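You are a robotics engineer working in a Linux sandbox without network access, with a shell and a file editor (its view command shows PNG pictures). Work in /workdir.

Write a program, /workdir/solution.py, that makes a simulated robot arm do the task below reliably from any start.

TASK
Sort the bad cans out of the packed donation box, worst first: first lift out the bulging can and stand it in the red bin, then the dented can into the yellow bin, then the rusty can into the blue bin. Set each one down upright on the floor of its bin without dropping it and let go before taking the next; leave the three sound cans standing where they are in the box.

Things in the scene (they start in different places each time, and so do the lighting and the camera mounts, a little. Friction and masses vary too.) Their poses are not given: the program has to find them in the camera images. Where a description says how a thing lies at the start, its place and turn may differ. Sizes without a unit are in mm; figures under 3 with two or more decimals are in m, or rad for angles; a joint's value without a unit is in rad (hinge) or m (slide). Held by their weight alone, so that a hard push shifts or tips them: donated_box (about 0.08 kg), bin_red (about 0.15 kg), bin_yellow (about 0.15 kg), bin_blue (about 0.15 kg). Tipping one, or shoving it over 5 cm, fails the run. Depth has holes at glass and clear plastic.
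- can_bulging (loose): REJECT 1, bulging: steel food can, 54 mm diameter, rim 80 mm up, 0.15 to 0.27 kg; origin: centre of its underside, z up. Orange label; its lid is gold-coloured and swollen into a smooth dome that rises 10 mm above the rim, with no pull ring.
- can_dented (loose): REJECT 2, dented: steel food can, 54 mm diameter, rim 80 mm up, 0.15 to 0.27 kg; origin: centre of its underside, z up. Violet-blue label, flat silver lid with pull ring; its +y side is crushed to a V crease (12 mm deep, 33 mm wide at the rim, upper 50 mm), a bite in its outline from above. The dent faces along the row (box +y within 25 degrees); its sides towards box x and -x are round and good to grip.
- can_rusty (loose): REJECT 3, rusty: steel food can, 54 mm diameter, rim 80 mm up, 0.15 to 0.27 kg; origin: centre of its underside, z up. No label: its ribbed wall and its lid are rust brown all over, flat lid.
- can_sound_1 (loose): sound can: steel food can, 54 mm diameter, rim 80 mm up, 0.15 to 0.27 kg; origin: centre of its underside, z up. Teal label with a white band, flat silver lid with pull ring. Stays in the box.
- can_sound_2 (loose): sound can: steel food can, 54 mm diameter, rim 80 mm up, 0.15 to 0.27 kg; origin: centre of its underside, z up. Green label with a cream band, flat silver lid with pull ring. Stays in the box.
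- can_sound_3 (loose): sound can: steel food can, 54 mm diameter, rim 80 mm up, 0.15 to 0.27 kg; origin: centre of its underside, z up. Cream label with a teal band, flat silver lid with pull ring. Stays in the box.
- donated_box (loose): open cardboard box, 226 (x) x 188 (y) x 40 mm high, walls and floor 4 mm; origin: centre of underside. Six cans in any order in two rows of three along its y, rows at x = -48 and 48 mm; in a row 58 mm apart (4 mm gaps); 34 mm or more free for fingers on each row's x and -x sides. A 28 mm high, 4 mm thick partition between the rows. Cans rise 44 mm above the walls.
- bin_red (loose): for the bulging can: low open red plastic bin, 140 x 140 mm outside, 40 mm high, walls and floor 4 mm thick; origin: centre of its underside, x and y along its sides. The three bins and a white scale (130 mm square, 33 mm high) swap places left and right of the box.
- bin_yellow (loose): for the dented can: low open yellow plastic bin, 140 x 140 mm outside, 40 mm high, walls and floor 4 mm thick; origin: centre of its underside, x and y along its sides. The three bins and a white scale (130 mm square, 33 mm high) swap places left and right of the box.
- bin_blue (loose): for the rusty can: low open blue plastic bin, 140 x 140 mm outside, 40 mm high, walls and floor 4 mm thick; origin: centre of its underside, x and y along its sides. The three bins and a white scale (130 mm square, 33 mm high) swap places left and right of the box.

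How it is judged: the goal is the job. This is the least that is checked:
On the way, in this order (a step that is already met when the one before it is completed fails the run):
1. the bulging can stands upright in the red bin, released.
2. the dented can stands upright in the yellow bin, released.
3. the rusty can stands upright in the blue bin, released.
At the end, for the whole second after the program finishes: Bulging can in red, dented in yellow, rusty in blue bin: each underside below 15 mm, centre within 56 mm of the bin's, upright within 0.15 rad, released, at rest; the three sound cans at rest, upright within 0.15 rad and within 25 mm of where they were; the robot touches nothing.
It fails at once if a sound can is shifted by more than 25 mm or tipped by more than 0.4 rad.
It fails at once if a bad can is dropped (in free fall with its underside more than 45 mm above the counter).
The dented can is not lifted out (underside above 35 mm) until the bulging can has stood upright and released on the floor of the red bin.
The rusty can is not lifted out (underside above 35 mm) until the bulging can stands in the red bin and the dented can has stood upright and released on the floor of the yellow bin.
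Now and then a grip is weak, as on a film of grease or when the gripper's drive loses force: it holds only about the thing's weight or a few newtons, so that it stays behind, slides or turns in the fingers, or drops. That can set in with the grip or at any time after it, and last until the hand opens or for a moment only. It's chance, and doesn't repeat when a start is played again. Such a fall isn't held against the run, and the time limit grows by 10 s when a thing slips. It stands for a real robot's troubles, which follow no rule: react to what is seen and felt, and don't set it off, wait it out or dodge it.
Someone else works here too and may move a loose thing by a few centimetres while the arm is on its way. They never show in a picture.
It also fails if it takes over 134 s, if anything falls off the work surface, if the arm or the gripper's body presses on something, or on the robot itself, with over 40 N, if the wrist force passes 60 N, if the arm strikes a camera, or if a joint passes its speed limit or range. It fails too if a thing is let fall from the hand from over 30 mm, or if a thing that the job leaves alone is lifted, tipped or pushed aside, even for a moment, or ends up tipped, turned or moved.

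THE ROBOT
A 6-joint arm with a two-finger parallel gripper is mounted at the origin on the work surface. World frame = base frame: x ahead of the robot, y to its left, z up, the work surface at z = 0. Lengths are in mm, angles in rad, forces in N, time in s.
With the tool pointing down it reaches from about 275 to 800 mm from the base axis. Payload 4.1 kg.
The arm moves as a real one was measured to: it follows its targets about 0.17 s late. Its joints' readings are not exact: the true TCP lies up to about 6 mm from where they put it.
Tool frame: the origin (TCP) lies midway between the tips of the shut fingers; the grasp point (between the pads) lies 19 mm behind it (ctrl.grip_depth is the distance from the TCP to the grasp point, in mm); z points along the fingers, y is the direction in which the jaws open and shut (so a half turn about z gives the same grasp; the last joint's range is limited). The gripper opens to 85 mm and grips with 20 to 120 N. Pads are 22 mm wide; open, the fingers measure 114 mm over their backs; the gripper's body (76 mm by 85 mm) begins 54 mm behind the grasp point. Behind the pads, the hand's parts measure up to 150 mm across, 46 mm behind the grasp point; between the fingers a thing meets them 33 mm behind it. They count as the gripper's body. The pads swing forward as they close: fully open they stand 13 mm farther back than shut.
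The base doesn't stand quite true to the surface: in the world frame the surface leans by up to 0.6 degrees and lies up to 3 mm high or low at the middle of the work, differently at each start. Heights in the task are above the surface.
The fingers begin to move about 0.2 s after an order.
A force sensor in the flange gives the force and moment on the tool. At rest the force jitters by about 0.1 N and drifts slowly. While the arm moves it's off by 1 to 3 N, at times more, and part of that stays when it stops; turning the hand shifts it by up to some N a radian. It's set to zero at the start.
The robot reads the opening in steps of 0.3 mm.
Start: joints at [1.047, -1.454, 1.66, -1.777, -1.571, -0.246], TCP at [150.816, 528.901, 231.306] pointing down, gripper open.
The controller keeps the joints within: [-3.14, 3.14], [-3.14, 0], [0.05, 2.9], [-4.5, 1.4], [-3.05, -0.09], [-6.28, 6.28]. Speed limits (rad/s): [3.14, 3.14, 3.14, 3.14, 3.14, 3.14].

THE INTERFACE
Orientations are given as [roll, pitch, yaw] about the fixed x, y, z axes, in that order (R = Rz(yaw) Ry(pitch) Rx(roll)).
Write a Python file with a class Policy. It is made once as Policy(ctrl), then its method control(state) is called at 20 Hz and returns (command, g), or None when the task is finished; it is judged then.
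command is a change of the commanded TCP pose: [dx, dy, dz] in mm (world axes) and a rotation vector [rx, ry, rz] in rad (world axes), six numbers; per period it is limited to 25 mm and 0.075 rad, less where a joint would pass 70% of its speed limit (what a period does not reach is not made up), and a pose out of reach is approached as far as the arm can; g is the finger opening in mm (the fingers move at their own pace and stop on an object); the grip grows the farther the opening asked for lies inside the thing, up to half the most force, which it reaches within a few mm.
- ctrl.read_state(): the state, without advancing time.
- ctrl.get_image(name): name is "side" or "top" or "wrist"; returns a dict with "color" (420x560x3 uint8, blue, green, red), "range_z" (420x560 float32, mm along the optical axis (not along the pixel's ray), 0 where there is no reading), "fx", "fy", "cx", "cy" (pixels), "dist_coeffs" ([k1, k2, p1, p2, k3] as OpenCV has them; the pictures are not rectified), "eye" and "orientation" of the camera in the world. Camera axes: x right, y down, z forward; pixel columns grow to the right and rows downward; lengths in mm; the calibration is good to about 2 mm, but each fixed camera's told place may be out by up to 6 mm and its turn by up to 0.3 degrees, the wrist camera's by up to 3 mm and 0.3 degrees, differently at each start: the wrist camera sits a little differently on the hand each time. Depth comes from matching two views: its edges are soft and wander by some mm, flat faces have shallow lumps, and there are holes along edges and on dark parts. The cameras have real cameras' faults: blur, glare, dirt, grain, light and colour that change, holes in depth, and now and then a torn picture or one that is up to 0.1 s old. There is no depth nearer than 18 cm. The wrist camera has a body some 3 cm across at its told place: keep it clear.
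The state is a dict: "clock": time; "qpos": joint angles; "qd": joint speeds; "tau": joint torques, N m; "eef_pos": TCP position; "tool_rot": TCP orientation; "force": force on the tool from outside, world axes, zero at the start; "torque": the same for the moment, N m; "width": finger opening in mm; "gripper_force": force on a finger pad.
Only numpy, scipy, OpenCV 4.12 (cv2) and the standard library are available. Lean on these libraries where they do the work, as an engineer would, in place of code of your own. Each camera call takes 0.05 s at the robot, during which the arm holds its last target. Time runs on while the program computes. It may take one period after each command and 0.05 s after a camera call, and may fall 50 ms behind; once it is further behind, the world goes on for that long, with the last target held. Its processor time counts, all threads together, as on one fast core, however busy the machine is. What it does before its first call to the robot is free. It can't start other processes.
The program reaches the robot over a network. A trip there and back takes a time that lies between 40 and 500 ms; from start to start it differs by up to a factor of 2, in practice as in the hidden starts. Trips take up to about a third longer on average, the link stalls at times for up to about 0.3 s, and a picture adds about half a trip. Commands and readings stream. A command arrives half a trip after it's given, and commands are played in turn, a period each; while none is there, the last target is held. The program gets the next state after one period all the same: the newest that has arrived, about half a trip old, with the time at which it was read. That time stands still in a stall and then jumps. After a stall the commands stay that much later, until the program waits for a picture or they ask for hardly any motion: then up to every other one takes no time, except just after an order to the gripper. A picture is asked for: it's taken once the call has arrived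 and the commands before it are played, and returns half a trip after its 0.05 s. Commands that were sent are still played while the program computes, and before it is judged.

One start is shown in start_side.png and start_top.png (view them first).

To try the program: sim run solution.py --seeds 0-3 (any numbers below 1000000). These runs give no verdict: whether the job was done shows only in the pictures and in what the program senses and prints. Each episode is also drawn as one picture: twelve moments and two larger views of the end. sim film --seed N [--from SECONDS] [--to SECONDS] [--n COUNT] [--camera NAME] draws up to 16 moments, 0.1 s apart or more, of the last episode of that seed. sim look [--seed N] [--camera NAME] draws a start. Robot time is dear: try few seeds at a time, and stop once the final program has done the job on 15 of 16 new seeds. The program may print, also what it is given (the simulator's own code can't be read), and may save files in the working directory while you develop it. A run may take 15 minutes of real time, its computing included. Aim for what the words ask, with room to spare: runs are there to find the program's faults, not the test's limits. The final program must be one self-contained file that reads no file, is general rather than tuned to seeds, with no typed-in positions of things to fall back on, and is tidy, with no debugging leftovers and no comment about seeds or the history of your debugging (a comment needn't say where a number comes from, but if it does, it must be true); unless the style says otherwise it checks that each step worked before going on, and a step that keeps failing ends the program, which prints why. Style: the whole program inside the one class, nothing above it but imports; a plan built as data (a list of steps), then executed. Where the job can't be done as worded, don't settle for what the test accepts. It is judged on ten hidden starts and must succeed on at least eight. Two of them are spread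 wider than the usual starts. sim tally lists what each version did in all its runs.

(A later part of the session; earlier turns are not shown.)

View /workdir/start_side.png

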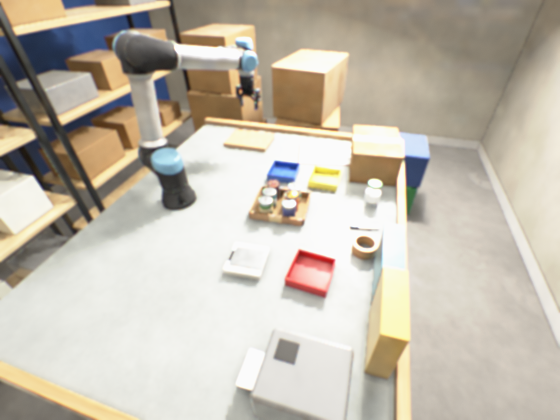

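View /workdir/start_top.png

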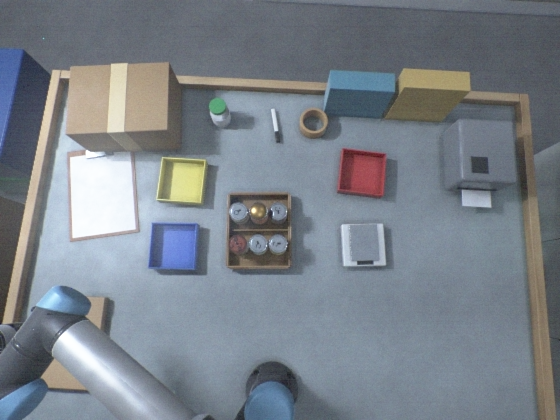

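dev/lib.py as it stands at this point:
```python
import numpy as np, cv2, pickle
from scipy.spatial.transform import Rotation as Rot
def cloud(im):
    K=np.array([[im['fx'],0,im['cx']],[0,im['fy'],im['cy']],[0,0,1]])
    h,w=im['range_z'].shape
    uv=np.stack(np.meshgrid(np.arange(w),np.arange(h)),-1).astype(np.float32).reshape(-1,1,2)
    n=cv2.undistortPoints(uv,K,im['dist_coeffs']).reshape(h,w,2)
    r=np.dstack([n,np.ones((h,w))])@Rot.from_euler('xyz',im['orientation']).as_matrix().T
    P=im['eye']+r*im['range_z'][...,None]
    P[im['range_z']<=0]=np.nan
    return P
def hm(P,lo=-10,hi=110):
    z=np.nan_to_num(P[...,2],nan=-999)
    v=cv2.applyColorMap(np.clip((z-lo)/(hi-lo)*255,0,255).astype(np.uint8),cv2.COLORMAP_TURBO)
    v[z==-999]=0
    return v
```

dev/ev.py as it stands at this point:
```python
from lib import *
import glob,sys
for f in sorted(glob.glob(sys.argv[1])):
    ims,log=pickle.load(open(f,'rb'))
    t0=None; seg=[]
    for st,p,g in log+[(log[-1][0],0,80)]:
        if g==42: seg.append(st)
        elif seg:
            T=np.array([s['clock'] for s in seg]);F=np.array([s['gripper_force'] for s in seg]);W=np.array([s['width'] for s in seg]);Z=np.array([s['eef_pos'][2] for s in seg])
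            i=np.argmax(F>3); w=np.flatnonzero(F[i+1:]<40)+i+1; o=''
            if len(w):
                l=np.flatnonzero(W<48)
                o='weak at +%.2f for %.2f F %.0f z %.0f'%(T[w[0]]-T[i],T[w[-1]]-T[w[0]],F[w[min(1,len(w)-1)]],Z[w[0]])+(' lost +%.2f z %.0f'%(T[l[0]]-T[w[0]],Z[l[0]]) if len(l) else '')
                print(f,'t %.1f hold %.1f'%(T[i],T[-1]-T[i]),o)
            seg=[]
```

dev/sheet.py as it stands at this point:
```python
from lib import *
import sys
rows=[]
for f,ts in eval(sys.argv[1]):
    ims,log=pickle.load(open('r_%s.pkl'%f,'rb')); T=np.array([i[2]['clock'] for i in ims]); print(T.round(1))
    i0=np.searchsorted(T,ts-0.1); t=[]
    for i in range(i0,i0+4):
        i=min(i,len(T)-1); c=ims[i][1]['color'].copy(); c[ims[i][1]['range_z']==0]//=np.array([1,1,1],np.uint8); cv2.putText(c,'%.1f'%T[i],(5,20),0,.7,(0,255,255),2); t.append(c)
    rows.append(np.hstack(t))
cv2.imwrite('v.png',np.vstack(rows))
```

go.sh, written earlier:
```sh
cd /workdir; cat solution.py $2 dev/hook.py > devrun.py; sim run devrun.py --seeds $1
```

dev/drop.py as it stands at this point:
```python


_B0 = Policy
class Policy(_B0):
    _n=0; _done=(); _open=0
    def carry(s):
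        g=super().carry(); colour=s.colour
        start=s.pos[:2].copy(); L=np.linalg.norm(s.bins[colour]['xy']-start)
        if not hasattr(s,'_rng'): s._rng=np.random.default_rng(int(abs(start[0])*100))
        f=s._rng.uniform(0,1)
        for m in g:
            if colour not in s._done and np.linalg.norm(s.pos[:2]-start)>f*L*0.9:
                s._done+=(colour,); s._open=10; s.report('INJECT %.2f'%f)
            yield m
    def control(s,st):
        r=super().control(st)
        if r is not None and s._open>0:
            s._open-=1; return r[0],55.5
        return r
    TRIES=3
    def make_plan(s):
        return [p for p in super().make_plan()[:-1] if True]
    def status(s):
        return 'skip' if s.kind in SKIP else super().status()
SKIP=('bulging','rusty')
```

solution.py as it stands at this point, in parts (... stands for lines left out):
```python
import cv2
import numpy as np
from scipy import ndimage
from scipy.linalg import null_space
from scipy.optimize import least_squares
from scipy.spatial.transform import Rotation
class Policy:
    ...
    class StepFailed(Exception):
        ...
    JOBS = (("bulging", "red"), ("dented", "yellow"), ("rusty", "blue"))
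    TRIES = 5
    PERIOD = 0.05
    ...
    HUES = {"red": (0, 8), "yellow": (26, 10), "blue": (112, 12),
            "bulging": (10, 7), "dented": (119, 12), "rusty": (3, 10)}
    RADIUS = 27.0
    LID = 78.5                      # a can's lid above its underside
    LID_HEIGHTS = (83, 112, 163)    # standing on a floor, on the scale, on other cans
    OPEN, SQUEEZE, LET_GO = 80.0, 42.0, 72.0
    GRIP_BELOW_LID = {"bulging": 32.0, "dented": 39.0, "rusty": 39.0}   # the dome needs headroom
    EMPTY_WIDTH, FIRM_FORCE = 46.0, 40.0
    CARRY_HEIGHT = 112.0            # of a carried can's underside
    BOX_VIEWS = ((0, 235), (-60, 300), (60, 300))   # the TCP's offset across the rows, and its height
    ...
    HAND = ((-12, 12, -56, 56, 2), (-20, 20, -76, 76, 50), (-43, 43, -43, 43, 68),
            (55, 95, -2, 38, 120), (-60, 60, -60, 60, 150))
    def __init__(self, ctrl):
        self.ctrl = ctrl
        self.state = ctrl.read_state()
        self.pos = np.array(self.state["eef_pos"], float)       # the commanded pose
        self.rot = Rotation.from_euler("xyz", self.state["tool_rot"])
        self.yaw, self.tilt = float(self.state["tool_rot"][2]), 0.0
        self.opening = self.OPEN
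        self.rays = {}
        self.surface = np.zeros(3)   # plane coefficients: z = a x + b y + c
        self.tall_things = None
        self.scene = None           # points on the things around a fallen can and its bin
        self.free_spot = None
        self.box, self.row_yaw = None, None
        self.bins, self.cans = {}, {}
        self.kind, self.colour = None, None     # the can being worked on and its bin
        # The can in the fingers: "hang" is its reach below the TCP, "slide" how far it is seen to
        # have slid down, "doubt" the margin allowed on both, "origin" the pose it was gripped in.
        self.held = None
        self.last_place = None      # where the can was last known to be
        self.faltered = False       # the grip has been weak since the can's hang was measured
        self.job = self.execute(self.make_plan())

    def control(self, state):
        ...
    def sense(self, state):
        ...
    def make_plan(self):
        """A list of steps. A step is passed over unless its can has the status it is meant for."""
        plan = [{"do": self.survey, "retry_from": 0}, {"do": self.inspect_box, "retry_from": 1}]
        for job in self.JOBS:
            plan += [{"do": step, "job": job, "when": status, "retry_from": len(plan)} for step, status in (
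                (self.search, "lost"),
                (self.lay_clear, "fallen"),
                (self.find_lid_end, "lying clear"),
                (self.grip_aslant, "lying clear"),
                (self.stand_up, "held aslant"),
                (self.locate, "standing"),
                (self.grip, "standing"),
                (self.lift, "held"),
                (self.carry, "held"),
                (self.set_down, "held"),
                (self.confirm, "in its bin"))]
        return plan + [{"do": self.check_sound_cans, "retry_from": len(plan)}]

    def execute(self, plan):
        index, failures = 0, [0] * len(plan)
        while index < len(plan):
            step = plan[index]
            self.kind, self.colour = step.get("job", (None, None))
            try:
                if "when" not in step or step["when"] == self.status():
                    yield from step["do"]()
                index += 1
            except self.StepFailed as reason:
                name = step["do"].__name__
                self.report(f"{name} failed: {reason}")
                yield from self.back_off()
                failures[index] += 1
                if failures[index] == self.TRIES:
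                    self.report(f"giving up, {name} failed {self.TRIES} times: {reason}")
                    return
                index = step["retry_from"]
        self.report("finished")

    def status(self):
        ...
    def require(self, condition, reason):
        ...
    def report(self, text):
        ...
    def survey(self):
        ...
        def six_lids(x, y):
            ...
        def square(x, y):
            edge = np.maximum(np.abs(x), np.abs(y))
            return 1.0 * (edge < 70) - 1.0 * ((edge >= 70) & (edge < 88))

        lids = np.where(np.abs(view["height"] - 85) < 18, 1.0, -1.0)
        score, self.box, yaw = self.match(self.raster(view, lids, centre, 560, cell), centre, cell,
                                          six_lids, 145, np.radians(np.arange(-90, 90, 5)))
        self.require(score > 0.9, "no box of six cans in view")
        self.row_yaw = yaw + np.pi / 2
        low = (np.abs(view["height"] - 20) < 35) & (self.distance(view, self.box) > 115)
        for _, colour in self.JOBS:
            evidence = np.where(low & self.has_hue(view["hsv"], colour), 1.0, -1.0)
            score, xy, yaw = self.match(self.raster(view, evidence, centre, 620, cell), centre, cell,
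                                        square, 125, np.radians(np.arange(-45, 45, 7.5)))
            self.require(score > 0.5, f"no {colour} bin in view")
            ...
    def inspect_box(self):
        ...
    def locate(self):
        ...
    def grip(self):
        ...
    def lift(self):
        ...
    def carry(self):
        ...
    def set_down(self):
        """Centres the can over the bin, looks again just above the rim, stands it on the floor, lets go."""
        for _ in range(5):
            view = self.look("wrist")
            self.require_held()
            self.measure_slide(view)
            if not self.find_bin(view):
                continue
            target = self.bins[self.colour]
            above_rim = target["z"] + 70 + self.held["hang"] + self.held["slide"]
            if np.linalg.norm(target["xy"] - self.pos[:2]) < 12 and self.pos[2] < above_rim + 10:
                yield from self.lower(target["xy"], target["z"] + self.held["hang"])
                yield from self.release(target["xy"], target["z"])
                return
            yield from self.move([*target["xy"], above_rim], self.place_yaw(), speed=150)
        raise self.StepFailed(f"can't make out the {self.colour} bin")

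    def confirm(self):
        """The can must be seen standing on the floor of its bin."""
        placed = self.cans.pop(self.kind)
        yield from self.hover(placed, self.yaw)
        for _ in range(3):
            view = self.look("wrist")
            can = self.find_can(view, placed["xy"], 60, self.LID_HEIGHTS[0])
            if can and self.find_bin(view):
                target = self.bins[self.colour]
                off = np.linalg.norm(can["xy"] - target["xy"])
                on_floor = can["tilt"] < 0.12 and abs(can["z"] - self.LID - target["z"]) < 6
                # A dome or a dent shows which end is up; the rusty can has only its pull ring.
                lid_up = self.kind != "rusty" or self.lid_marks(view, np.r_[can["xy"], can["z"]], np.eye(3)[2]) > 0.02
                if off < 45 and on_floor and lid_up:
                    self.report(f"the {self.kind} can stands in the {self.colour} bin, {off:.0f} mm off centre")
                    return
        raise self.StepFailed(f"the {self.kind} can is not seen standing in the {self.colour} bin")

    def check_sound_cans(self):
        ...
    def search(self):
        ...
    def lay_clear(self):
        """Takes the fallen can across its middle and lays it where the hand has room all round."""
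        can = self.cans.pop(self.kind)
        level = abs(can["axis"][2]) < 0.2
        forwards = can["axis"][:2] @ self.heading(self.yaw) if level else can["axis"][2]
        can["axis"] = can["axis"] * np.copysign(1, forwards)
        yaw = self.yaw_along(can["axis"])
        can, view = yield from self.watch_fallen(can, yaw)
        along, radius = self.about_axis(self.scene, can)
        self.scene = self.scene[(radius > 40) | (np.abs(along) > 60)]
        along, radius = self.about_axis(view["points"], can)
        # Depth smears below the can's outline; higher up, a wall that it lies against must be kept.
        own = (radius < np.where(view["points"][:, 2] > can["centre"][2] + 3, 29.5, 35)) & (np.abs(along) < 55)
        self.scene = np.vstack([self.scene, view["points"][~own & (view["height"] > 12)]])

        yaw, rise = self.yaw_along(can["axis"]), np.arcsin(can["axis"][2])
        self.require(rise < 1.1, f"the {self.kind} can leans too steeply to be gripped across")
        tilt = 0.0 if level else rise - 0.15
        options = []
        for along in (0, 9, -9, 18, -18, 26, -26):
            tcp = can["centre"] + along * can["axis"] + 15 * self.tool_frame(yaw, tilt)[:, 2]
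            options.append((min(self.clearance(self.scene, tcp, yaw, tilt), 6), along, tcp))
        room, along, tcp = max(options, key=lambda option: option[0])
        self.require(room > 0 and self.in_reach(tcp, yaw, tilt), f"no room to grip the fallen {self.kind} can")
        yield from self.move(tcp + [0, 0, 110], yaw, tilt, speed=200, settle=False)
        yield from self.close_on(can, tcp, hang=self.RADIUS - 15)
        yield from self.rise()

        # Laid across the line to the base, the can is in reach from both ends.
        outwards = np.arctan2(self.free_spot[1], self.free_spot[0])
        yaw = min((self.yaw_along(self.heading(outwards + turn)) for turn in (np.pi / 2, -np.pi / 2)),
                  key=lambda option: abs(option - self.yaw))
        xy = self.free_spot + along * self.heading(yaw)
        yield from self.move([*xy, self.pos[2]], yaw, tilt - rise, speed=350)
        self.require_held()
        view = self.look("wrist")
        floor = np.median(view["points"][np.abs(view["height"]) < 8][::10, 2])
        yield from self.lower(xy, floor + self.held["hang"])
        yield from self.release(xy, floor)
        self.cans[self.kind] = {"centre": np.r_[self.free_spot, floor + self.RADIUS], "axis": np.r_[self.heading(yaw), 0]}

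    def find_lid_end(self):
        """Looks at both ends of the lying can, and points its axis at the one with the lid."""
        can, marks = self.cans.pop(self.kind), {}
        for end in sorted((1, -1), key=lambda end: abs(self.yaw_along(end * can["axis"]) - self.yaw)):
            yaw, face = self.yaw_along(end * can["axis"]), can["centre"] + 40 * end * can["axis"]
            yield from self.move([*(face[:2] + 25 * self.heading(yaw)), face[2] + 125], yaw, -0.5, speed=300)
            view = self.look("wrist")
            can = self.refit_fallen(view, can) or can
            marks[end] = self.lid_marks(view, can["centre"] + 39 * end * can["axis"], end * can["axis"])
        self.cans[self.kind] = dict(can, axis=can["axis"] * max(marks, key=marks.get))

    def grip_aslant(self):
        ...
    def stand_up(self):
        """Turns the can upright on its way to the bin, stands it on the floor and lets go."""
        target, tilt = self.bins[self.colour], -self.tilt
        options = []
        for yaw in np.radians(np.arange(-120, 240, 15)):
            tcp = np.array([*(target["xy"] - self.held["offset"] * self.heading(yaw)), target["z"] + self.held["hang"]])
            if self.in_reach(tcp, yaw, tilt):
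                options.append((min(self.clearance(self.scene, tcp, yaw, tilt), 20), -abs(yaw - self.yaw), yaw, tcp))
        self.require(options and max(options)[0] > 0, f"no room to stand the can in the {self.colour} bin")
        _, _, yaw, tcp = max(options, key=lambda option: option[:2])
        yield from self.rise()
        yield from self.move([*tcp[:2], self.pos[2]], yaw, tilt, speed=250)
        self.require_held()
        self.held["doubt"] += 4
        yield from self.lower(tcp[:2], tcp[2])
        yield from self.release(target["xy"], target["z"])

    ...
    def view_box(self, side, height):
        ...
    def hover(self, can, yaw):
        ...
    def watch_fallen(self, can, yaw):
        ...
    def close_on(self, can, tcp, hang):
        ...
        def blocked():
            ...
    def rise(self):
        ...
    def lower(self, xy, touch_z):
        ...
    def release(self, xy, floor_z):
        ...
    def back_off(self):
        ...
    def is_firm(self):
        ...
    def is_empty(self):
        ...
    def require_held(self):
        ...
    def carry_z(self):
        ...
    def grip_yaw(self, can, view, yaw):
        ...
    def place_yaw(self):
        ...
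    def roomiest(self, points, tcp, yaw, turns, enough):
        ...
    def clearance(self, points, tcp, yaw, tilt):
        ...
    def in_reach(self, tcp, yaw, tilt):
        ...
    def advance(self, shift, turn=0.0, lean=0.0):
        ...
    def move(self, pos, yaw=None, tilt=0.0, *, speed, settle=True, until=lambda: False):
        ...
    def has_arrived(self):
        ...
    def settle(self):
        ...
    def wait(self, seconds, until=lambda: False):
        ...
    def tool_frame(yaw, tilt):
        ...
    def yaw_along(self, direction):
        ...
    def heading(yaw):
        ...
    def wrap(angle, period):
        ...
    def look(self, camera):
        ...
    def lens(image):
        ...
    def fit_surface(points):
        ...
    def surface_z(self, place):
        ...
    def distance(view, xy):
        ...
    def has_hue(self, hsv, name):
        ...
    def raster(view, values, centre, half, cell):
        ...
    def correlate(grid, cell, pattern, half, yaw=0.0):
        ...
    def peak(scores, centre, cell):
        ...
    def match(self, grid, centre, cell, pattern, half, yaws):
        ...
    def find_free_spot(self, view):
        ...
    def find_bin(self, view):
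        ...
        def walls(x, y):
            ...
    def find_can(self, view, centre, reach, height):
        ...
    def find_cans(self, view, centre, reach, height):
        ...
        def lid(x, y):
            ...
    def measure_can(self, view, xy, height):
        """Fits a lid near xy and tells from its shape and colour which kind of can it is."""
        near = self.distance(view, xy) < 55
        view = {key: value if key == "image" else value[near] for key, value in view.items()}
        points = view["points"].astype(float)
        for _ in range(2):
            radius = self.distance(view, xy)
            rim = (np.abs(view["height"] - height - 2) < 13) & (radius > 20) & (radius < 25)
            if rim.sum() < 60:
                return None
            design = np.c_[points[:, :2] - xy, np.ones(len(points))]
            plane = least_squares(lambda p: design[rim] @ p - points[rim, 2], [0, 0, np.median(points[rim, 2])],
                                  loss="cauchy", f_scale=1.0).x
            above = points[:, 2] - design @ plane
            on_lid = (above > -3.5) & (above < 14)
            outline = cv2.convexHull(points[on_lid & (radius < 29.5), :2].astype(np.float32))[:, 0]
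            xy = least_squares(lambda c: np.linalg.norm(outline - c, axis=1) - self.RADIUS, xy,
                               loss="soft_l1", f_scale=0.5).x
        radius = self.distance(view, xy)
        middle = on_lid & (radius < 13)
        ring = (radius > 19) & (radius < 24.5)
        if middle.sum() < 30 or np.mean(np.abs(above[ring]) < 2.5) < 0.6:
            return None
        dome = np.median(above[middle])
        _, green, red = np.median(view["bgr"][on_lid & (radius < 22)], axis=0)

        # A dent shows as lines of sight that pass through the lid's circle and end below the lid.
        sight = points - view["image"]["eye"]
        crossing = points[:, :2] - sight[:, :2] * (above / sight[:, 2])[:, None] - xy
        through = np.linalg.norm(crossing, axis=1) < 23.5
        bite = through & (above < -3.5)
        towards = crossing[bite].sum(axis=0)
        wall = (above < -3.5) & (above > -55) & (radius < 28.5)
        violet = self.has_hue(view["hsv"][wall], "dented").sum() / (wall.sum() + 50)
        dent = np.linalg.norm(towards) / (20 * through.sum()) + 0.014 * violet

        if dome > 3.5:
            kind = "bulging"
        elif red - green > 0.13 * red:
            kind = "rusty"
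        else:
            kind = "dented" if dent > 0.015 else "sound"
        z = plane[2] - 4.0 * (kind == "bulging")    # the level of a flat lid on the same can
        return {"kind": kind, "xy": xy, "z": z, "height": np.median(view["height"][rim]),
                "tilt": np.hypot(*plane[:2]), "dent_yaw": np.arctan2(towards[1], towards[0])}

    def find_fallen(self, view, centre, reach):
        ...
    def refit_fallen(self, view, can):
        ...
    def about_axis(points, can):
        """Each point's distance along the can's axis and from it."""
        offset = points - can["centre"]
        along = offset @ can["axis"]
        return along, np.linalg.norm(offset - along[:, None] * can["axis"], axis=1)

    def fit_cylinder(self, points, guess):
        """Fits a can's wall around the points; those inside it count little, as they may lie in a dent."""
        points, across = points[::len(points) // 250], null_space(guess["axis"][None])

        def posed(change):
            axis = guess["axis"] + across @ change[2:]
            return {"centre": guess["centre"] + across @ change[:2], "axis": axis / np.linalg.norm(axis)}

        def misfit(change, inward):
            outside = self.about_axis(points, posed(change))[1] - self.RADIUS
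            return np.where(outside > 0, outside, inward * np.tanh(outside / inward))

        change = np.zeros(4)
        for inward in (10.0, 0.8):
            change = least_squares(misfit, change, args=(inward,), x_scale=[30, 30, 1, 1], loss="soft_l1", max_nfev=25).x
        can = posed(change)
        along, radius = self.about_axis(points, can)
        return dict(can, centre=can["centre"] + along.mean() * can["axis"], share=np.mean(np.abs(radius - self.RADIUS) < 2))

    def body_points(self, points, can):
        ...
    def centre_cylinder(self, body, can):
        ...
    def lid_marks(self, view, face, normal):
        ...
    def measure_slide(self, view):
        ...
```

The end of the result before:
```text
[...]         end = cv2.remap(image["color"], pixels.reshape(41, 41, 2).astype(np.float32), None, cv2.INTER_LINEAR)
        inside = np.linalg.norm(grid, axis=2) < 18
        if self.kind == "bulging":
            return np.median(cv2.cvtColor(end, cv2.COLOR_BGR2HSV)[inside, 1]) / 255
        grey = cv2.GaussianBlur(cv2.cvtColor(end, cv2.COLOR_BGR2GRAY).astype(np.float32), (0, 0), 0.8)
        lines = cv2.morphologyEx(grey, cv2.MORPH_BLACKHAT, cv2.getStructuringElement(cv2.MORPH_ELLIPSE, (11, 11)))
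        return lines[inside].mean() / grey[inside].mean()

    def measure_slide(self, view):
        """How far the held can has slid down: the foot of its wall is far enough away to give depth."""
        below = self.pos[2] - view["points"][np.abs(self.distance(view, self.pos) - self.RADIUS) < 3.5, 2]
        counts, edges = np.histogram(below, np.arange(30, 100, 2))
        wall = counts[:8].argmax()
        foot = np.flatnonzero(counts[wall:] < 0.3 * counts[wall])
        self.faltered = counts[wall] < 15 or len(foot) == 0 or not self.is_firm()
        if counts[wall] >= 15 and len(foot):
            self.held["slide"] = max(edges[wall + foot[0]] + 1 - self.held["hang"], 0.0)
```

```bash
cd /workdir/dev; mv r_* old; cat > t7.py <<'E'
import sys,glob; sys.path.insert(0,'/workdir')
from lib import *
from solution import Policy
class C:
    def read_state(s): return s.st
    def get_image(s,n): return s.im
seen=set()
for f in glob.glob('old/r_*.pkl'):
    ims,log=pickle.load(open(f,'rb'))
    key=round(ims[0][1]['eye'][0],2)
    if key in seen: continue
    seen.add(key)
    c=C(); c.st=ims[0][2]; c.im=ims[0][1]; p=Policy(c); sc=[]; om=p.match
    def m(*a):
        r=om(*a); sc.append(round(float(r[0]),2)); return r
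    p.match=m; list(p.survey())
    c.im=ims[1][1]; v=p.look('wrist'); b,g,r=np.median(v['bgr'][abs(v['height'])<3],0); o=[]
    for k in p.find_cans(v,p.box,145,83):
        B,G,R=np.median(v['bgr'][(p.distance(v,k['xy'])<22)&(v['height']>75)],0); o.append((k['kind'][0],round(float(1-G/R),2)))
    print(sc,'table %.2f'%(1-g/r),sorted(o))
E
python3 t7.py
```

```text
[1.6, 1.22, 1.08, 1.18] table 0.01 [('b', 0.15), ('d', 0.01), ('r', 0.21), ('s', 0.01), ('s', 0.01), ('s', 0.02)]
[1.56, 1.24, 1.13, 1.09] table -0.02 [('b', 0.18), ('d', -0.01), ('r', 0.36), ('s', -0.01), ('s', -0.01), ('s', 0.0)]
[1.68, 1.14, 1.18, 1.18] table -0.09 [('b', 0.16), ('d', -0.07), ('r', 0.34), ('s', -0.07), ('s', -0.07), ('s', -0.06)]
[1.33, 1.21, 1.11, 1.23] table -0.04 [('b', 0.2), ('d', 0.02), ('r', 0.36), ('s', 0.02), ('s', 0.02), ('s', 0.02)]
[1.35, 1.2, 1.37, 1.15] table -0.01 [('b', 0.23), ('d', -0.06), ('r', 0.39), ('s', -0.06), ('s', -0.05), ('s', -0.04)]
[1.49, 1.26, 0.99, 1.32] table 0.02 [('b', 0.2), ('d', -0.01), ('r', 0.34), ('s', -0.01), ('s', -0.01), ('s', -0.01)]
[1.51, 1.2, 1.16, 1.13] table -0.04 [('b', 0.23), ('d', -0.04), ('r', 0.41), ('s', -0.05), ('s', -0.04), ('s', -0.03)]
[1.53, 1.2, 1.37, 1.14] table 0.01 [('b', 0.22), ('d', 0.04), ('r', 0.39), ('s', 0.04), ('s', 0.04), ('s', 0.04)]
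[1.53, 1.33, 1.26, 1.03] table 0.03 [('b', 0.23), ('d', 0.06), ('r', 0.43), ('s', 0.06), ('s', 0.06), ('s', 0.06)]
[1.44, 1.27, 1.13, 1.24] table 0.00 [('b', 0.21), ('d', -0.01), ('r', 0.39), ('s', -0.01), ('s', -0.01), ('s', -0.01)]
[1.56, 1.29, 1.21, 1.33] table -0.02 [('b', 0.21), ('d', -0.03), ('r', 0.39), ('s', -0.04), ('s', -0.04), ('s', -0.03)]
[1.53, 1.11, 1.13, 1.21] table -0.11 [('b', 0.09), ('d', -0.12), ('r', 0.33), ('s', -0.13), ('s', -0.12), ('s', -0.12)]
[1.46, 1.25, 0.77, 1.27] table -0.04 [('b', 0.19), ('d', -0.02), ('r', 0.36), ('s', -0.02), ('s', -0.01), ('s', -0.01)]
[1.45, 1.23, 1.1, 1.28] table 0.04 [('b', 0.22), ('d', 0.02), ('r', 0.37), ('s', 0.02), ('s', 0.02), ('s', 0.02)]
[1.52, 1.19, 1.21, 1.18] table -0.01 [('b', 0.16), ('d', 0.03), ('r', 0.33), ('s', 0.03), ('s', 0.03), ('s', 0.04)]
```

```bash
cd /workdir; python3 - <<'E'
s=open('solution.py').read()
def rep(a,b):
    global s
    assert s.count(a)==1,a
    s=s.replace(a,b)
rep('''"""A list of steps. A step is passed over unless its can has the status it is meant for."""''','''"""A list of steps. One that names a status is passed over unless its can has that status."""''')
rep('(self.confirm, "in its bin"))]','(self.confirm, None))]')
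rep('''if "when" not in step or step["when"] == self.status():''','''if step.get("when") is None or step["when"] == self.status():''')
rep('''        placed = self.cans.pop(self.kind)
''','''        self.require(self.status() == "in its bin", f"the {self.kind} can is {self.status()}, not in its bin")
        placed = self.cans.pop(self.kind)
''')
rep('''            if not self.find_bin(view):
                continue
''','''            if not self.find_bin(view):     # it may have been moved to behind the can
                yield from self.move(self.pos - np.r_[20 * self.heading(self.yaw), 0], speed=150)
                continue
''')
rep('score > 0.5, f"no {colour}','score > 0.35, f"no {colour}')
rep('> 0.13 * red','> 0.14 * red')
rep('''        self.cans[self.kind] = {"centre": np.r_[self.free_spot, floor + self.RADIUS], "axis": np.r_[self.heading(yaw), 0]}
''','''        self.cans[self.kind] = {"centre": np.r_[self.free_spot, floor + self.RADIUS],
                                "axis": np.r_[self.heading(yaw), 0]}
''')
rep('''x_scale=[30, 30, 1, 1], loss="soft_l1", max_nfev=25).x''','''x_scale=[30, 30, 1, 1],
                                   loss="soft_l1", max_nfev=25).x''')
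rep('''can["axis"], share=np.mean''','''can["axis"],
                    share=np.mean''')
rep('''        self.require(options and max(options)[0] > 0, f"no room to stand the can in the {self.colour} bin")
        _, _, yaw, tcp = max(options, key=lambda option: option[:2])
''','''        self.require(options, f"the {self.colour} bin is out of reach for a leaning hand")
        room, _, yaw, tcp = max(options, key=lambda option: option[:2])
        self.require(room > 0, f"no room to stand the can in the {self.colour} bin")
''')
rep('''        self.surface = np.zeros(3)   # plane coefficients: z = a x + b y + c
        self.tall_things = None
''','''        self.surface = np.zeros(3)  # plane coefficients: z = a x + b y + c
        self.tall_things = None     # points on things taller than the cans
''')
rep('''        self.bins, self.cans = {}, {}
''','''        self.bins = {}
        self.cans = {}              # by kind; a standing can has "xy" and "z", a fallen one "centre" and "axis"
''')
open('solution.py','w').write(s)
E
sim run solution.py --seeds 100-107
```

```text
seed 100: ran (58.84 s, 0.48 s of it while the program computed)
  peaks (forces smoothed over 0.04 s; joint_speed as a share of its limit): {'wrist_N': 18.23, 'joint_speed': 0.35}
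  printed:
      19.9 s  the bulging can stands in the red bin, 3 mm off centre
      36.8 s  the dented can stands in the yellow bin, 2 mm off centre
      54.9 s  the rusty can stands in the blue bin, 1 mm off centre
      57.4 s  the three sound cans stand in the box
      57.4 s  finished
seed 101: ran (52.68 s, 0.51 s of it while the program computed)
  peaks (forces smoothed over 0.04 s; joint_speed as a share of its limit): {'wrist_N': 15.51, 'joint_speed': 0.41}
  printed:
      18.7 s  the bulging can stands in the red bin, 3 mm off centre
      33.9 s  the dented can stands in the yellow bin, 1 mm off centre
      49.0 s  the rusty can stands in the blue bin, 2 mm off centre
      51.3 s  the three sound cans stand in the box
      51.3 s  finished
seed 102: ran (56.37 s, 0.43 s of it while the program computed)
  peaks (forces smoothed over 0.04 s; joint_speed as a share of its limit): {'wrist_N': 17.25, 'joint_speed': 0.41}; upsets: ['bin_red was moved 26 mm at 11.8 s']
  printed:
      20.3 s  the bulging can stands in the red bin, 1 mm off centre
      36.5 s  the dented can stands in the yellow bin, 1 mm off centre
      52.7 s  the rusty can stands in the blue bin, 3 mm off centre
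      55.0 s  the three sound cans stand in the box
      55.0 s  finished
seed 103: ran (54.58 s, 0.43 s of it while the program computed)
  peaks (forces smoothed over 0.04 s; joint_speed as a share of its limit): {'wrist_N': 16.18, 'joint_speed': 0.36}; upsets: ['bin_red was moved 18 mm at 11.1 s']
  printed:
      18.8 s  the bulging can stands in the red bin, 3 mm off centre
      34.8 s  the dented can stands in the yellow bin, 3 mm off centre
      51.0 s  the rusty can stands in the blue bin, 3 mm off centre
      53.2 s  the three sound cans stand in the box
      53.2 s  finished
seed 104: ran (59.93 s, 0.36 s of it while the program computed)
  peaks (forces smoothed over 0.04 s; joint_speed as a share of its limit): {'wrist_N': 15.99, 'joint_speed': 0.35}
  printed:
      17.4 s  the bulging can stands in the red bin, 1 mm off centre
      22.8 s  lift failed: the grip is weak
      40.2 s  the dented can stands in the yellow bin, 3 mm off centre
      56.3 s  the rusty can stands in the blue bin, 1 mm off centre
      58.5 s  the three sound cans stand in the box
      58.5 s  finished
seed 105: ran (50.57 s, 0.42 s of it while the program computed)
  peaks (forces smoothed over 0.04 s; joint_speed as a share of its limit): {'wrist_N': 18.22, 'joint_speed': 0.37}; upsets: ['bin_red was moved 29 mm at 10.4 s']
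  printed:
      17.8 s  the bulging can stands in the red bin, 4 mm off centre
      32.4 s  the dented can stands in the yellow bin, 4 mm off centre
      47.0 s  the rusty can stands in the blue bin, 4 mm off centre
      49.2 s  the three sound cans stand in the box
      49.2 s  finished
seed 106: ran (52.44 s, 0.42 s of it while the program computed)
  peaks (forces smoothed over 0.04 s; joint_speed as a share of its limit): {'wrist_N': 18.06, 'joint_speed': 0.41}
  printed:
      18.4 s  the bulging can stands in the red bin, 4 mm off centre
      33.3 s  the dented can stands in the yellow bin, 2 mm off centre
      48.7 s  the rusty can stands in the blue bin, 2 mm off centre
      51.1 s  the three sound cans stand in the box
      51.1 s  finished
seed 107: ran (65.32 s, 0.37 s of it while the program computed)
  peaks (forces smoothed over 0.04 s; joint_speed as a share of its limit): {'wrist_N': 13.59, 'joint_speed': 0.44}
  printed:
      17.3 s  the bulging can stands in the red bin, 2 mm off centre
      22.3 s  lift failed: the grip is weak
      29.4 s  lift failed: the grip is weak
      48.0 s  the dented can stands in the yellow bin, 2 mm off centre
      62.0 s  the rusty can stands in the blue bin, 2 mm off centre
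      64.0 s  the three sound cans stand in the box
      64.0 s  finished
seed 100 drawn, picture: /workdir/pics/film_35_100.png
seed 101 drawn, picture: /workdir/pics/film_35_101.png
seed 102 drawn, picture: /workdir/pics/film_35_102.png
seed 103 drawn, picture: /workdir/pics/film_35_103.png
seed 104 drawn, picture: /workdir/pics/film_35_104.png
seed 105 drawn, picture: /workdir/pics/film_35_105.png
seed 106 drawn, picture: /workdir/pics/film_35_106.png
seed 107 drawn, picture: /workdir/pics/film_35_107.png
8 run
```

```bash
cd /workdir; sim run solution.py --seeds 108-115
```

```text
seed 108: ran (50.45 s, 0.42 s of it while the program computed)
  peaks (forces smoothed over 0.04 s; joint_speed as a share of its limit): {'wrist_N': 12.76, 'joint_speed': 0.43}; upsets: ['bin_red was moved 27 mm at 4.4 s']
  printed:
      17.1 s  the bulging can stands in the red bin, 1 mm off centre
      31.9 s  the dented can stands in the yellow bin, 1 mm off centre
      47.0 s  the rusty can stands in the blue bin, 1 mm off centre
      49.1 s  the three sound cans stand in the box
      49.1 s  finished
seed 109: ran (61.43 s, 0.44 s of it while the program computed)
  peaks (forces smoothed over 0.04 s; joint_speed as a share of its limit): {'wrist_N': 14.7, 'joint_speed': 0.3}
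  printed:
      20.3 s  the bulging can stands in the red bin, 4 mm off centre
      40.0 s  the dented can stands in the yellow bin, 4 mm off centre
      57.3 s  the rusty can stands in the blue bin, 4 mm off centre
      60.0 s  the three sound cans stand in the box
      60.0 s  finished
seed 110: ran (52.35 s, 0.41 s of it while the program computed)
  peaks (forces smoothed over 0.04 s; joint_speed as a share of its limit): {'wrist_N': 16.19, 'joint_speed': 0.42}
  printed:
      18.0 s  the bulging can stands in the red bin, 1 mm off centre
      33.3 s  the dented can stands in the yellow bin, 1 mm off centre
      48.7 s  the rusty can stands in the blue bin, 1 mm off centre
      51.0 s  the three sound cans stand in the box
      51.0 s  finished
seed 111: ran (59.78 s, 0.42 s of it while the program computed)
  peaks (forces smoothed over 0.04 s; joint_speed as a share of its limit): {'wrist_N': 17.56, 'joint_speed': 0.38}
  printed:
       8.1 s  lift failed: the grip is weak
      25.9 s  the bulging can stands in the red bin, 3 mm off centre
      40.8 s  the dented can stands in the yellow bin, 2 mm off centre
      56.4 s  the rusty can stands in the blue bin, 3 mm off centre
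      58.4 s  the three sound cans stand in the box
      58.4 s  finished
seed 112: ran (54.25 s, 0.42 s of it while the program computed)
  peaks (forces smoothed over 0.04 s; joint_speed as a share of its limit): {'wrist_N': 14.94, 'joint_speed': 0.37}
  printed:
      18.8 s  the bulging can stands in the red bin, 3 mm off centre
      34.7 s  the dented can stands in the yellow bin, 3 mm off centre
      50.5 s  the rusty can stands in the blue bin, 3 mm off centre
      52.9 s  the three sound cans stand in the box
      52.9 s  finished
seed 113: ran (52.04 s, 0.44 s of it while the program computed)
  peaks (forces smoothed over 0.04 s; joint_speed as a share of its limit): {'wrist_N': 13.28, 'joint_speed': 0.38}
  printed:
      18.4 s  the bulging can stands in the red bin, 3 mm off centre
      33.9 s  the dented can stands in the yellow bin, 2 mm off centre
      48.5 s  the rusty can stands in the blue bin, 3 mm off centre
      50.7 s  the three sound cans stand in the box
      50.7 s  finished
seed 114: ran (55.99 s, 0.43 s of it while the program computed)
  peaks (forces smoothed over 0.04 s; joint_speed as a share of its limit): {'wrist_N': 10.97, 'joint_speed': 0.43}
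  printed:
      17.5 s  the bulging can stands in the red bin, 3 mm off centre
      32.3 s  the dented can stands in the yellow bin, 1 mm off centre
      52.5 s  the rusty can stands in the blue bin, 2 mm off centre
      54.6 s  the three sound cans stand in the box
      54.6 s  finished
seed 115: ran (58.09 s, 0.42 s of it while the program computed)
  peaks (forces smoothed over 0.04 s; joint_speed as a share of its limit): {'wrist_N': 32.17, 'joint_speed': 0.37}
  printed:
      20.9 s  the bulging can stands in the red bin, 2 mm off centre
      38.0 s  the dented can stands in the yellow bin, 2 mm off centre
      54.4 s  the rusty can stands in the blue bin, 1 mm off centre
      56.7 s  the three sound cans stand in the box
      56.7 s  finished
seed 108 drawn, picture: /workdir/pics/film_43_108.png
seed 109 drawn, picture: /workdir/pics/film_43_109.png
seed 110 drawn, picture: /workdir/pics/film_43_110.png
seed 111 drawn, picture: /workdir/pics/film_43_111.png
seed 112 drawn, picture: /workdir/pics/film_43_112.png
seed 113 drawn, picture: /workdir/pics/film_43_113.png
seed 114 drawn, picture: /workdir/pics/film_43_114.png
seed 115 drawn, picture: /workdir/pics/film_43_115.png
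8 run
```

```bash
cd /workdir; python3 -c "
import cv2,glob,numpy as np
t=[]
for s in range(100,116):
    im=cv2.imread(glob.glob('pics/film_*_%d.png'%s)[0]); a=im[675:,600:][40:340,100:500]; b=cv2.resize(im[675:,:600][:330,100:500],(200,165)); c=np.zeros((300,200,3),np.uint8); c[:165]=b
    cv2.putText(c,str(s),(10,230),0,1,(0,255,255),2); t.append(np.hstack([a,c]))
cv2.imwrite('dev/v.png',np.vstack([np.hstack(t[i:i+4]) for i in range(0,16,4)]))"; bash dev/go.sh 115; cd dev; python3 ev.py 'r_*.pkl'; python3 -c "
from lib import *
import glob
ims,log=pickle.load(open(glob.glob('r_*.pkl')[0],'rb'))
F=np.array([np.linalg.norm(l[0]['force']) for l in log]); i=F.argmax()
for st,p,g in log[i-22:i+14]: print(round(st['clock'],2),g,round(st['width'],1),st['force'].round(1),st['eef_pos'][2].round(1),p[2].round(1))
"
```

View /workdir/dev/v.png

```text
seed 115: ran (65.52 s, 0.5 s of it while the program computed)
  peaks (forces smoothed over 0.04 s; joint_speed as a share of its limit): {'wrist_N': 15.79, 'joint_speed': 0.37}
  printed:
       9.4 s  lift failed: the grip is weak
      28.3 s  the bulging can stands in the red bin, 1 mm off centre
      45.1 s  the dented can stands in the yellow bin, 2 mm off centre
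      61.8 s  the rusty can stands in the blue bin, 1 mm off centre
      64.0 s  the three sound cans stand in the box
      64.0 s  finished
    LOG 27410367
seed 115 drawn, picture: /workdir/pics/film_44_115.png
1 run
r_27410367.pkl t 8.8 hold 2.2 weak at +0.27 for 1.94 F 14 z 50
15.41 80.0 79.9 [0.3 0.1 0.2] 66.5 50.2
15.45 80.0 79.9 [ 1.1 -0.8  0.3] 63.4 50.2
15.5 80.0 79.9 [ 0.5 -0.3 -0.5] 60.0 50.2
15.54 80.0 79.9 [ 0.3 -0.1  0.2] 57.4 50.2
15.58 80.0 79.9 [0.3 0.6 0.8] 55.4 50.2
15.63 80.0 79.9 [-0.   0.7  0.5] 53.4 50.2
15.68 80.0 79.9 [ 1.  -0.   0.4] 52.0 50.2
15.72 80.0 79.9 [0.2 0.3 0.5] 51.4 50.2
15.76 80.0 79.9 [0.4 0.2 0.6] 50.9 50.2
15.81 80.0 79.9 [0.4 0.1 1.2] 50.6 50.2
15.9 42.0 79.9 [1.2 0.  1.5] 50.3 50.2
15.95 42.0 79.9 [0.9 0.3 1.4] 50.3 50.2
16.01 42.0 79.9 [0.8 0.4 1.4] 50.3 50.2
16.06 42.0 79.9 [0.8 0.2 1.2] 50.2 50.2
16.1 42.0 79.9 [0.6 0.4 1.2] 50.2 50.2
16.15 42.0 79.9 [ 0.4 -0.   1.3] 50.2 50.2
16.19 42.0 79.9 [0.5 0.2 1.3] 50.2 50.2
16.24 42.0 79.9 [0.5 0.2 1.2] 50.2 50.2
16.28 42.0 79.9 [0.4 0.2 1.2] 50.2 50.2
16.33 42.0 77.7 [0.6 0.2 0.8] 50.2 50.2
16.39 42.0 69.9 [0.6 0.1 0.9] 50.2 50.2
16.46 42.0 60.2 [1.  0.3 1.1] 50.2 50.2
16.51 42.0 53.0 [-3.1  3.3 37.5] 50.2 50.2
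16.56 42.0 52.7 [-0.1  0.1  5.5] 50.5 50.2
16.61 42.0 52.7 [-0.1  0.2  5.6] 50.5 50.2
16.63 42.0 52.7 [-0.2  0.3  5.2] 50.5 50.2
16.68 42.0 52.7 [-0.3  0.3  5.4] 50.5 50.2
16.77 42.0 52.7 [0.5 0.2 4.8] 50.5 51.3
16.81 42.0 52.7 [0.1 0.  4.9] 50.5 54.5
16.86 42.0 52.7 [0.2 0.3 4.7] 50.5 59.4
16.91 42.0 52.7 [0.  0.2 4.6] 50.5 65.8
16.96 42.0 52.7 [-0.1  0.1  4.6] 50.5 73.5
17.01 42.0 52.7 [ 0.4 -0.   4.4] 50.5 82.1
17.06 42.0 52.7 [ 0.7  0.1 -1.3] 50.6 91.4
17.07 42.0 52.7 [ 0.1 -0.2 -2. ] 50.6 101.1
17.11 42.0 52.7 [ 0.3 -0.2 -3. ] 51.1 110.9
```

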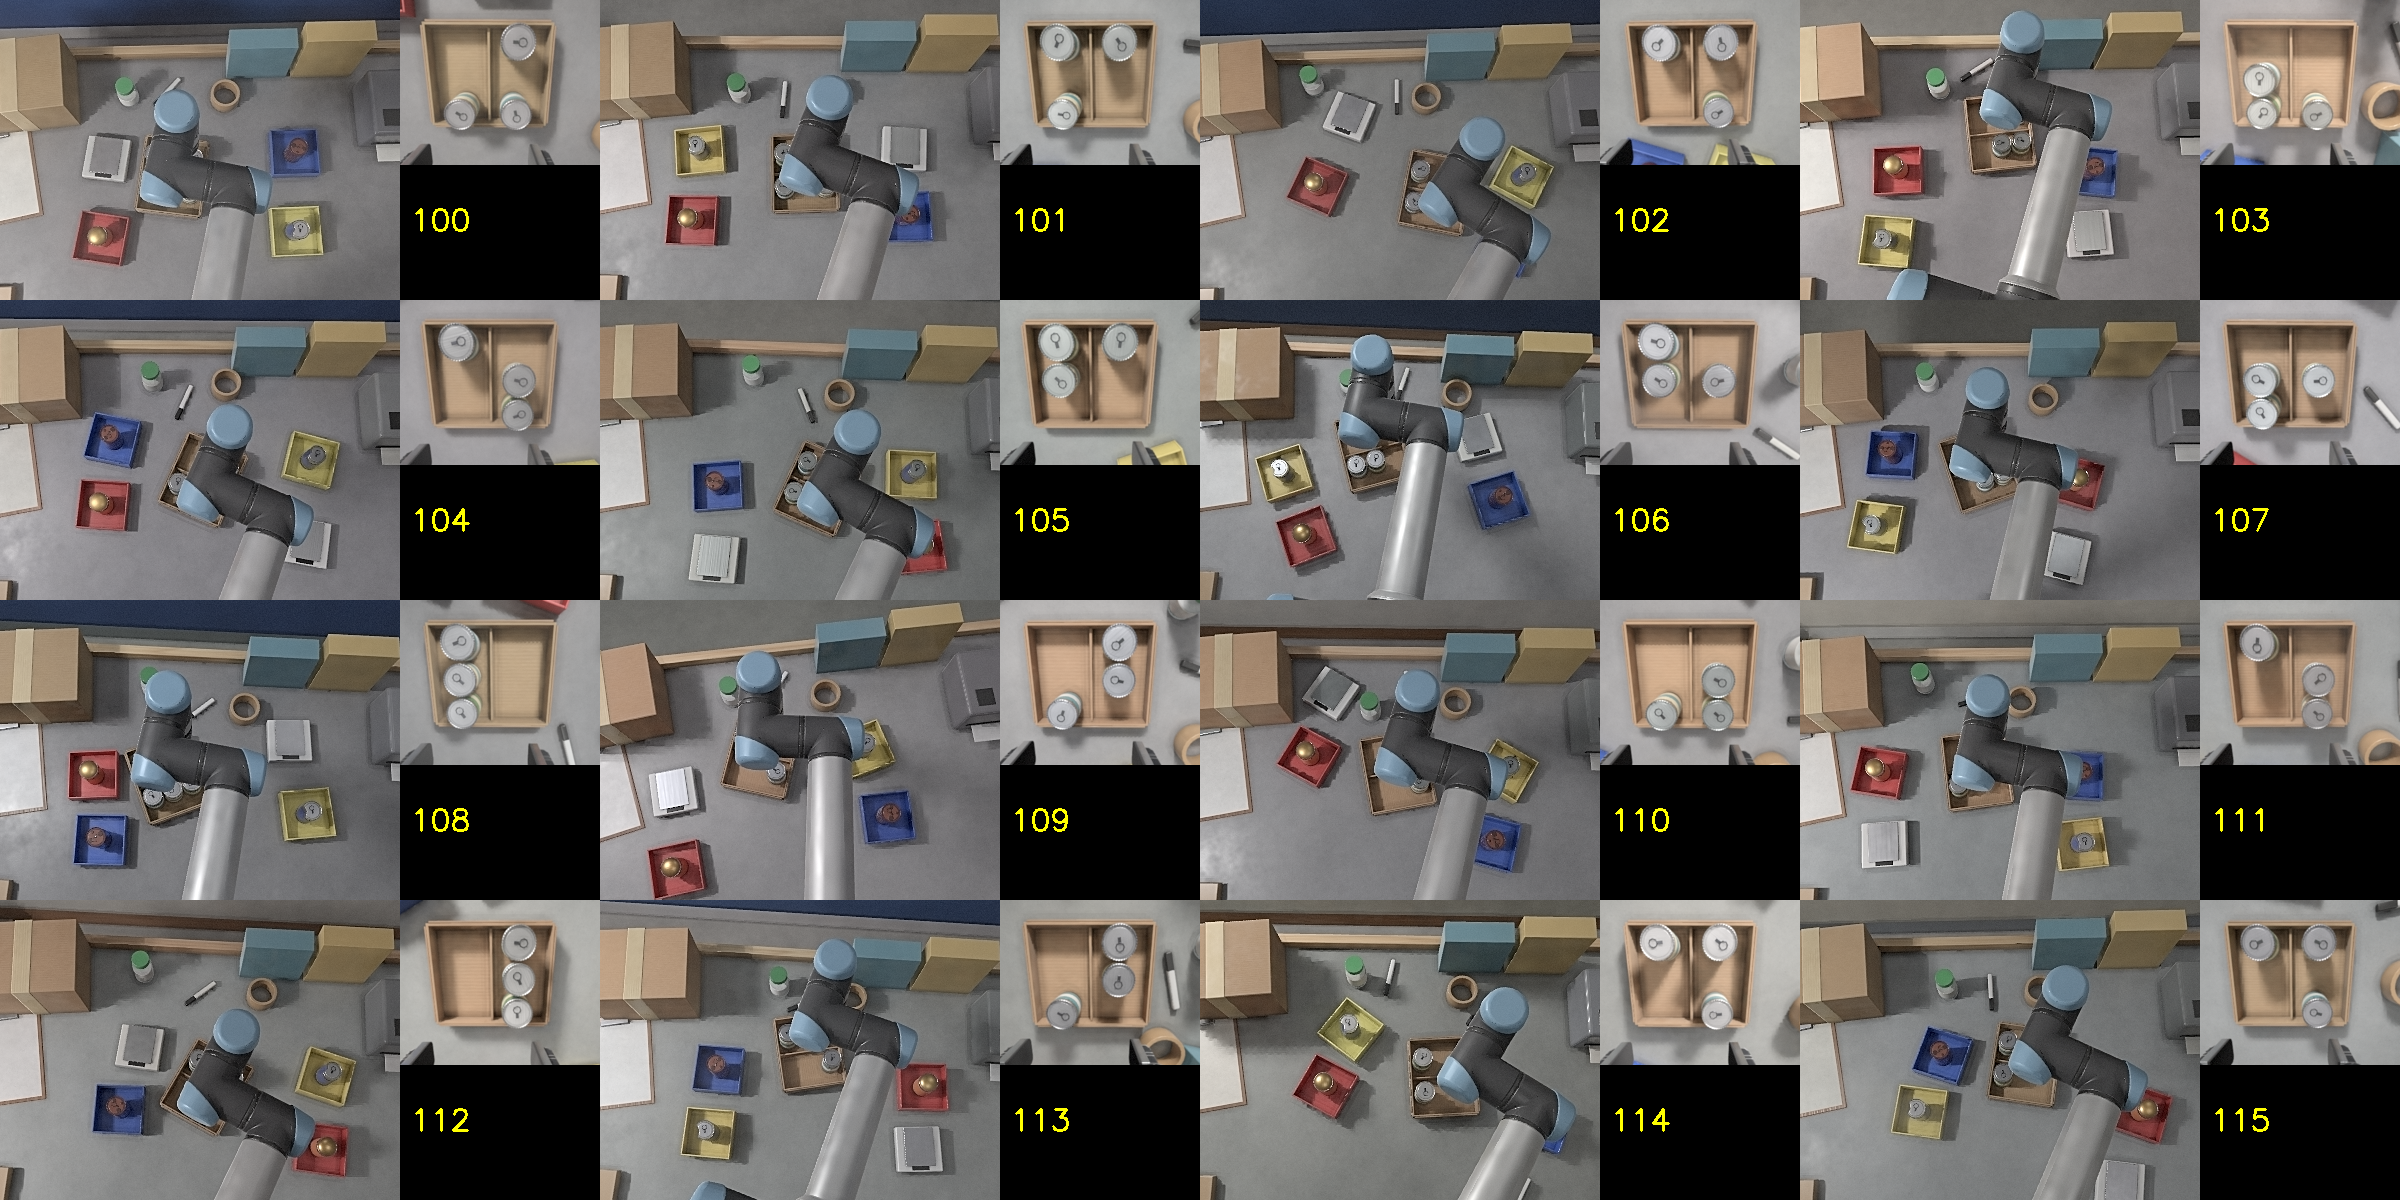

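```bash
cd /workdir; python3 - <<'E'
s=open('dev/drop.py').read(); s=s[:s.index('    TRIES=3')].replace("_done=()","_done=('yellow','blue')")
open('dev/drop.py','w').write(s)
E
bash dev/go.sh 11 dev/drop.py; sim tally; rm -f probe.py probe.pkl devrun.py; rm -rf __pycache__; grep -n -i "seed\|print(\|open(" solution.py; ls
```

```text
seed 11: ran (31.07 s, 1.19 s of it while the program computed)
  peaks (forces smoothed over 0.04 s; joint_speed as a share of its limit): {'wrist_N': 9.12, 'joint_speed': 0.37}
  printed:
      10.4 s  INJECT 0.65
      11.6 s  carry failed: the bulging can slipped out of the fingers
      13.6 s  found the bulging can fallen
      15.4 s  lay_clear failed: no room to grip the fallen bulging can
      17.1 s  found the bulging can fallen
      18.9 s  lay_clear failed: no room to grip the fallen bulging can
      20.7 s  found the bulging can fallen
      22.4 s  lay_clear failed: no room to grip the fallen bulging can
      24.2 s  found the bulging can fallen
      25.9 s  lay_clear failed: no room to grip the fallen bulging can
      27.7 s  found the bulging can fallen
      29.5 s  lay_clear failed: no room to grip the fallen bulging can
      29.6 s  giving up, lay_clear failed 5 times: no room to grip the fallen bulging can
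    LOG 27442358
seed 11 drawn, picture: /workdir/pics/film_45_11.png
1 run
version 1, probe.py: 1 runs, on seeds 0; peak wrist force 0 N, highest fall 0 mm, largest shift of a thing to be left alone 0 mm
version 2, probe.py: 3 runs, on seeds 1-3; peak wrist force 1 N, highest fall 0 mm, largest shift of a thing to be left alone 0 mm
version 3, devrun.py: 3 runs, on seeds 1-3; peak wrist force 22 N, highest fall 0 mm, largest shift of a thing to be left alone 0 mm
version 4, devrun.py: 4 runs, on seeds 4-7; peak wrist force 18 N, highest fall 0 mm, largest shift of a thing to be left alone 0 mm
version 5, devrun.py: 4 runs, on seeds 8-11; peak wrist force 10 N, highest fall 92 mm, largest shift of a thing to be left alone 79 mm
version 6, devrun.py: 4 runs, on seeds 9-12; peak wrist force 20 N, highest fall 82 mm, largest shift of a thing to be left alone 4 mm
version 7, devrun.py: 2 runs, on seeds 11-12; peak wrist force 33 N, highest fall 54 mm, largest shift of a thing to be left alone 0 mm
version 8, devrun.py: 2 runs, on seeds 8-9; peak wrist force 16 N, highest fall 52 mm, largest shift of a thing to be left alone 2 mm
version 9, devrun.py: 4 runs, on seeds 12-15; peak wrist force 20 N, highest fall 61 mm, largest shift of a thing to be left alone 29 mm
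version 10, solution.py as it stands: 16 runs, on seeds 100-115; peak wrist force 32 N, highest fall 0 mm, largest shift of a thing to be left alone 0 mm
version 11, devrun.py: 1 runs, on seeds 115; peak wrist force 16 N, highest fall 0 mm, largest shift of a thing to be left alone 0 mm
version 12, devrun.py: 1 runs, on seeds 11; peak wrist force 9 N, highest fall 46 mm, largest shift of a thing to be left alone 0 mm
132:        print(f"{self.state['clock']:6.1f} s  {text}")
dev
pics
solution.py
start_side.png
start_top.png
```

```bash
cd /workdir/dev; python3 sheet.py "[('27442358',13)]"; cd ..; sed -i 's/_rng.uniform(0,1)/_rng.uniform(0,1)*0+0.24/' dev/drop.py; bash dev/go.sh 9 dev/drop.py; rm -f devrun.py; sim tally | tail -1
```

View /workdir/dev/v.png

```text
[ 0.   3.3  5.2  9.4 13.3 15.  16.8 18.5 20.3 22.1 23.8 25.6 27.4 29.2]
seed 9: ran (114.02 s, 1.18 s of it while the program computed)
  peaks (forces smoothed over 0.04 s; joint_speed as a share of its limit): {'wrist_N': 18.31, 'joint_speed': 0.58}; upsets: ['bin_red was moved 22 mm at 11.2 s']
  printed:
      10.3 s  INJECT 0.24
      11.8 s  carry failed: the bulging can slipped out of the fingers
      14.0 s  found the bulging can fallen
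      20.5 s  lay_clear failed: the grip is weak
      26.9 s  found the bulging can fallen
      70.5 s  the bulging can stands in the red bin, 4 mm off centre
      86.1 s  the dented can stands in the yellow bin, 3 mm off centre
      91.8 s  lift failed: the grip is weak
     110.2 s  the rusty can stands in the blue bin, 3 mm off centre
     112.5 s  the three sound cans stand in the box
     112.5 s  finished
    LOG 27534237
seed 9 drawn, picture: /workdir/pics/film_46_9.png
1 run
version 13, devrun.py: 1 runs, on seeds 9; peak wrist force 18 N, highest fall 52 mm, largest shift of a thing to be left alone 0 mm
```

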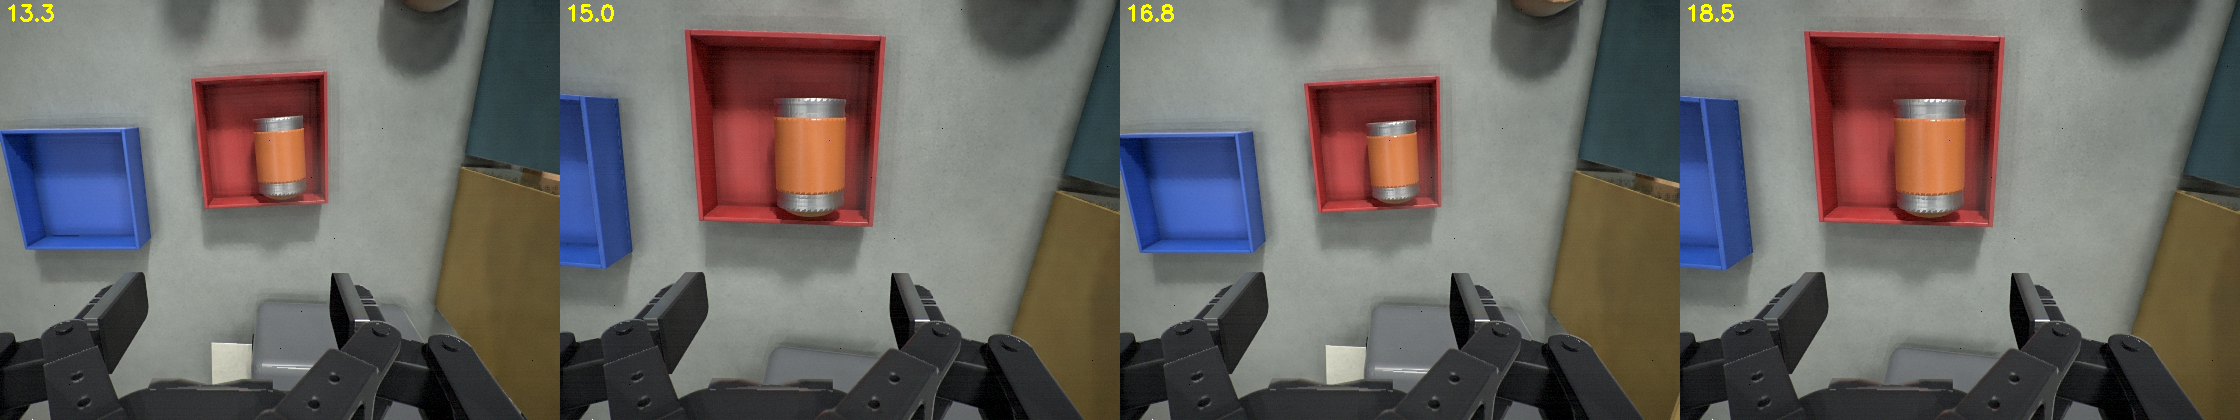

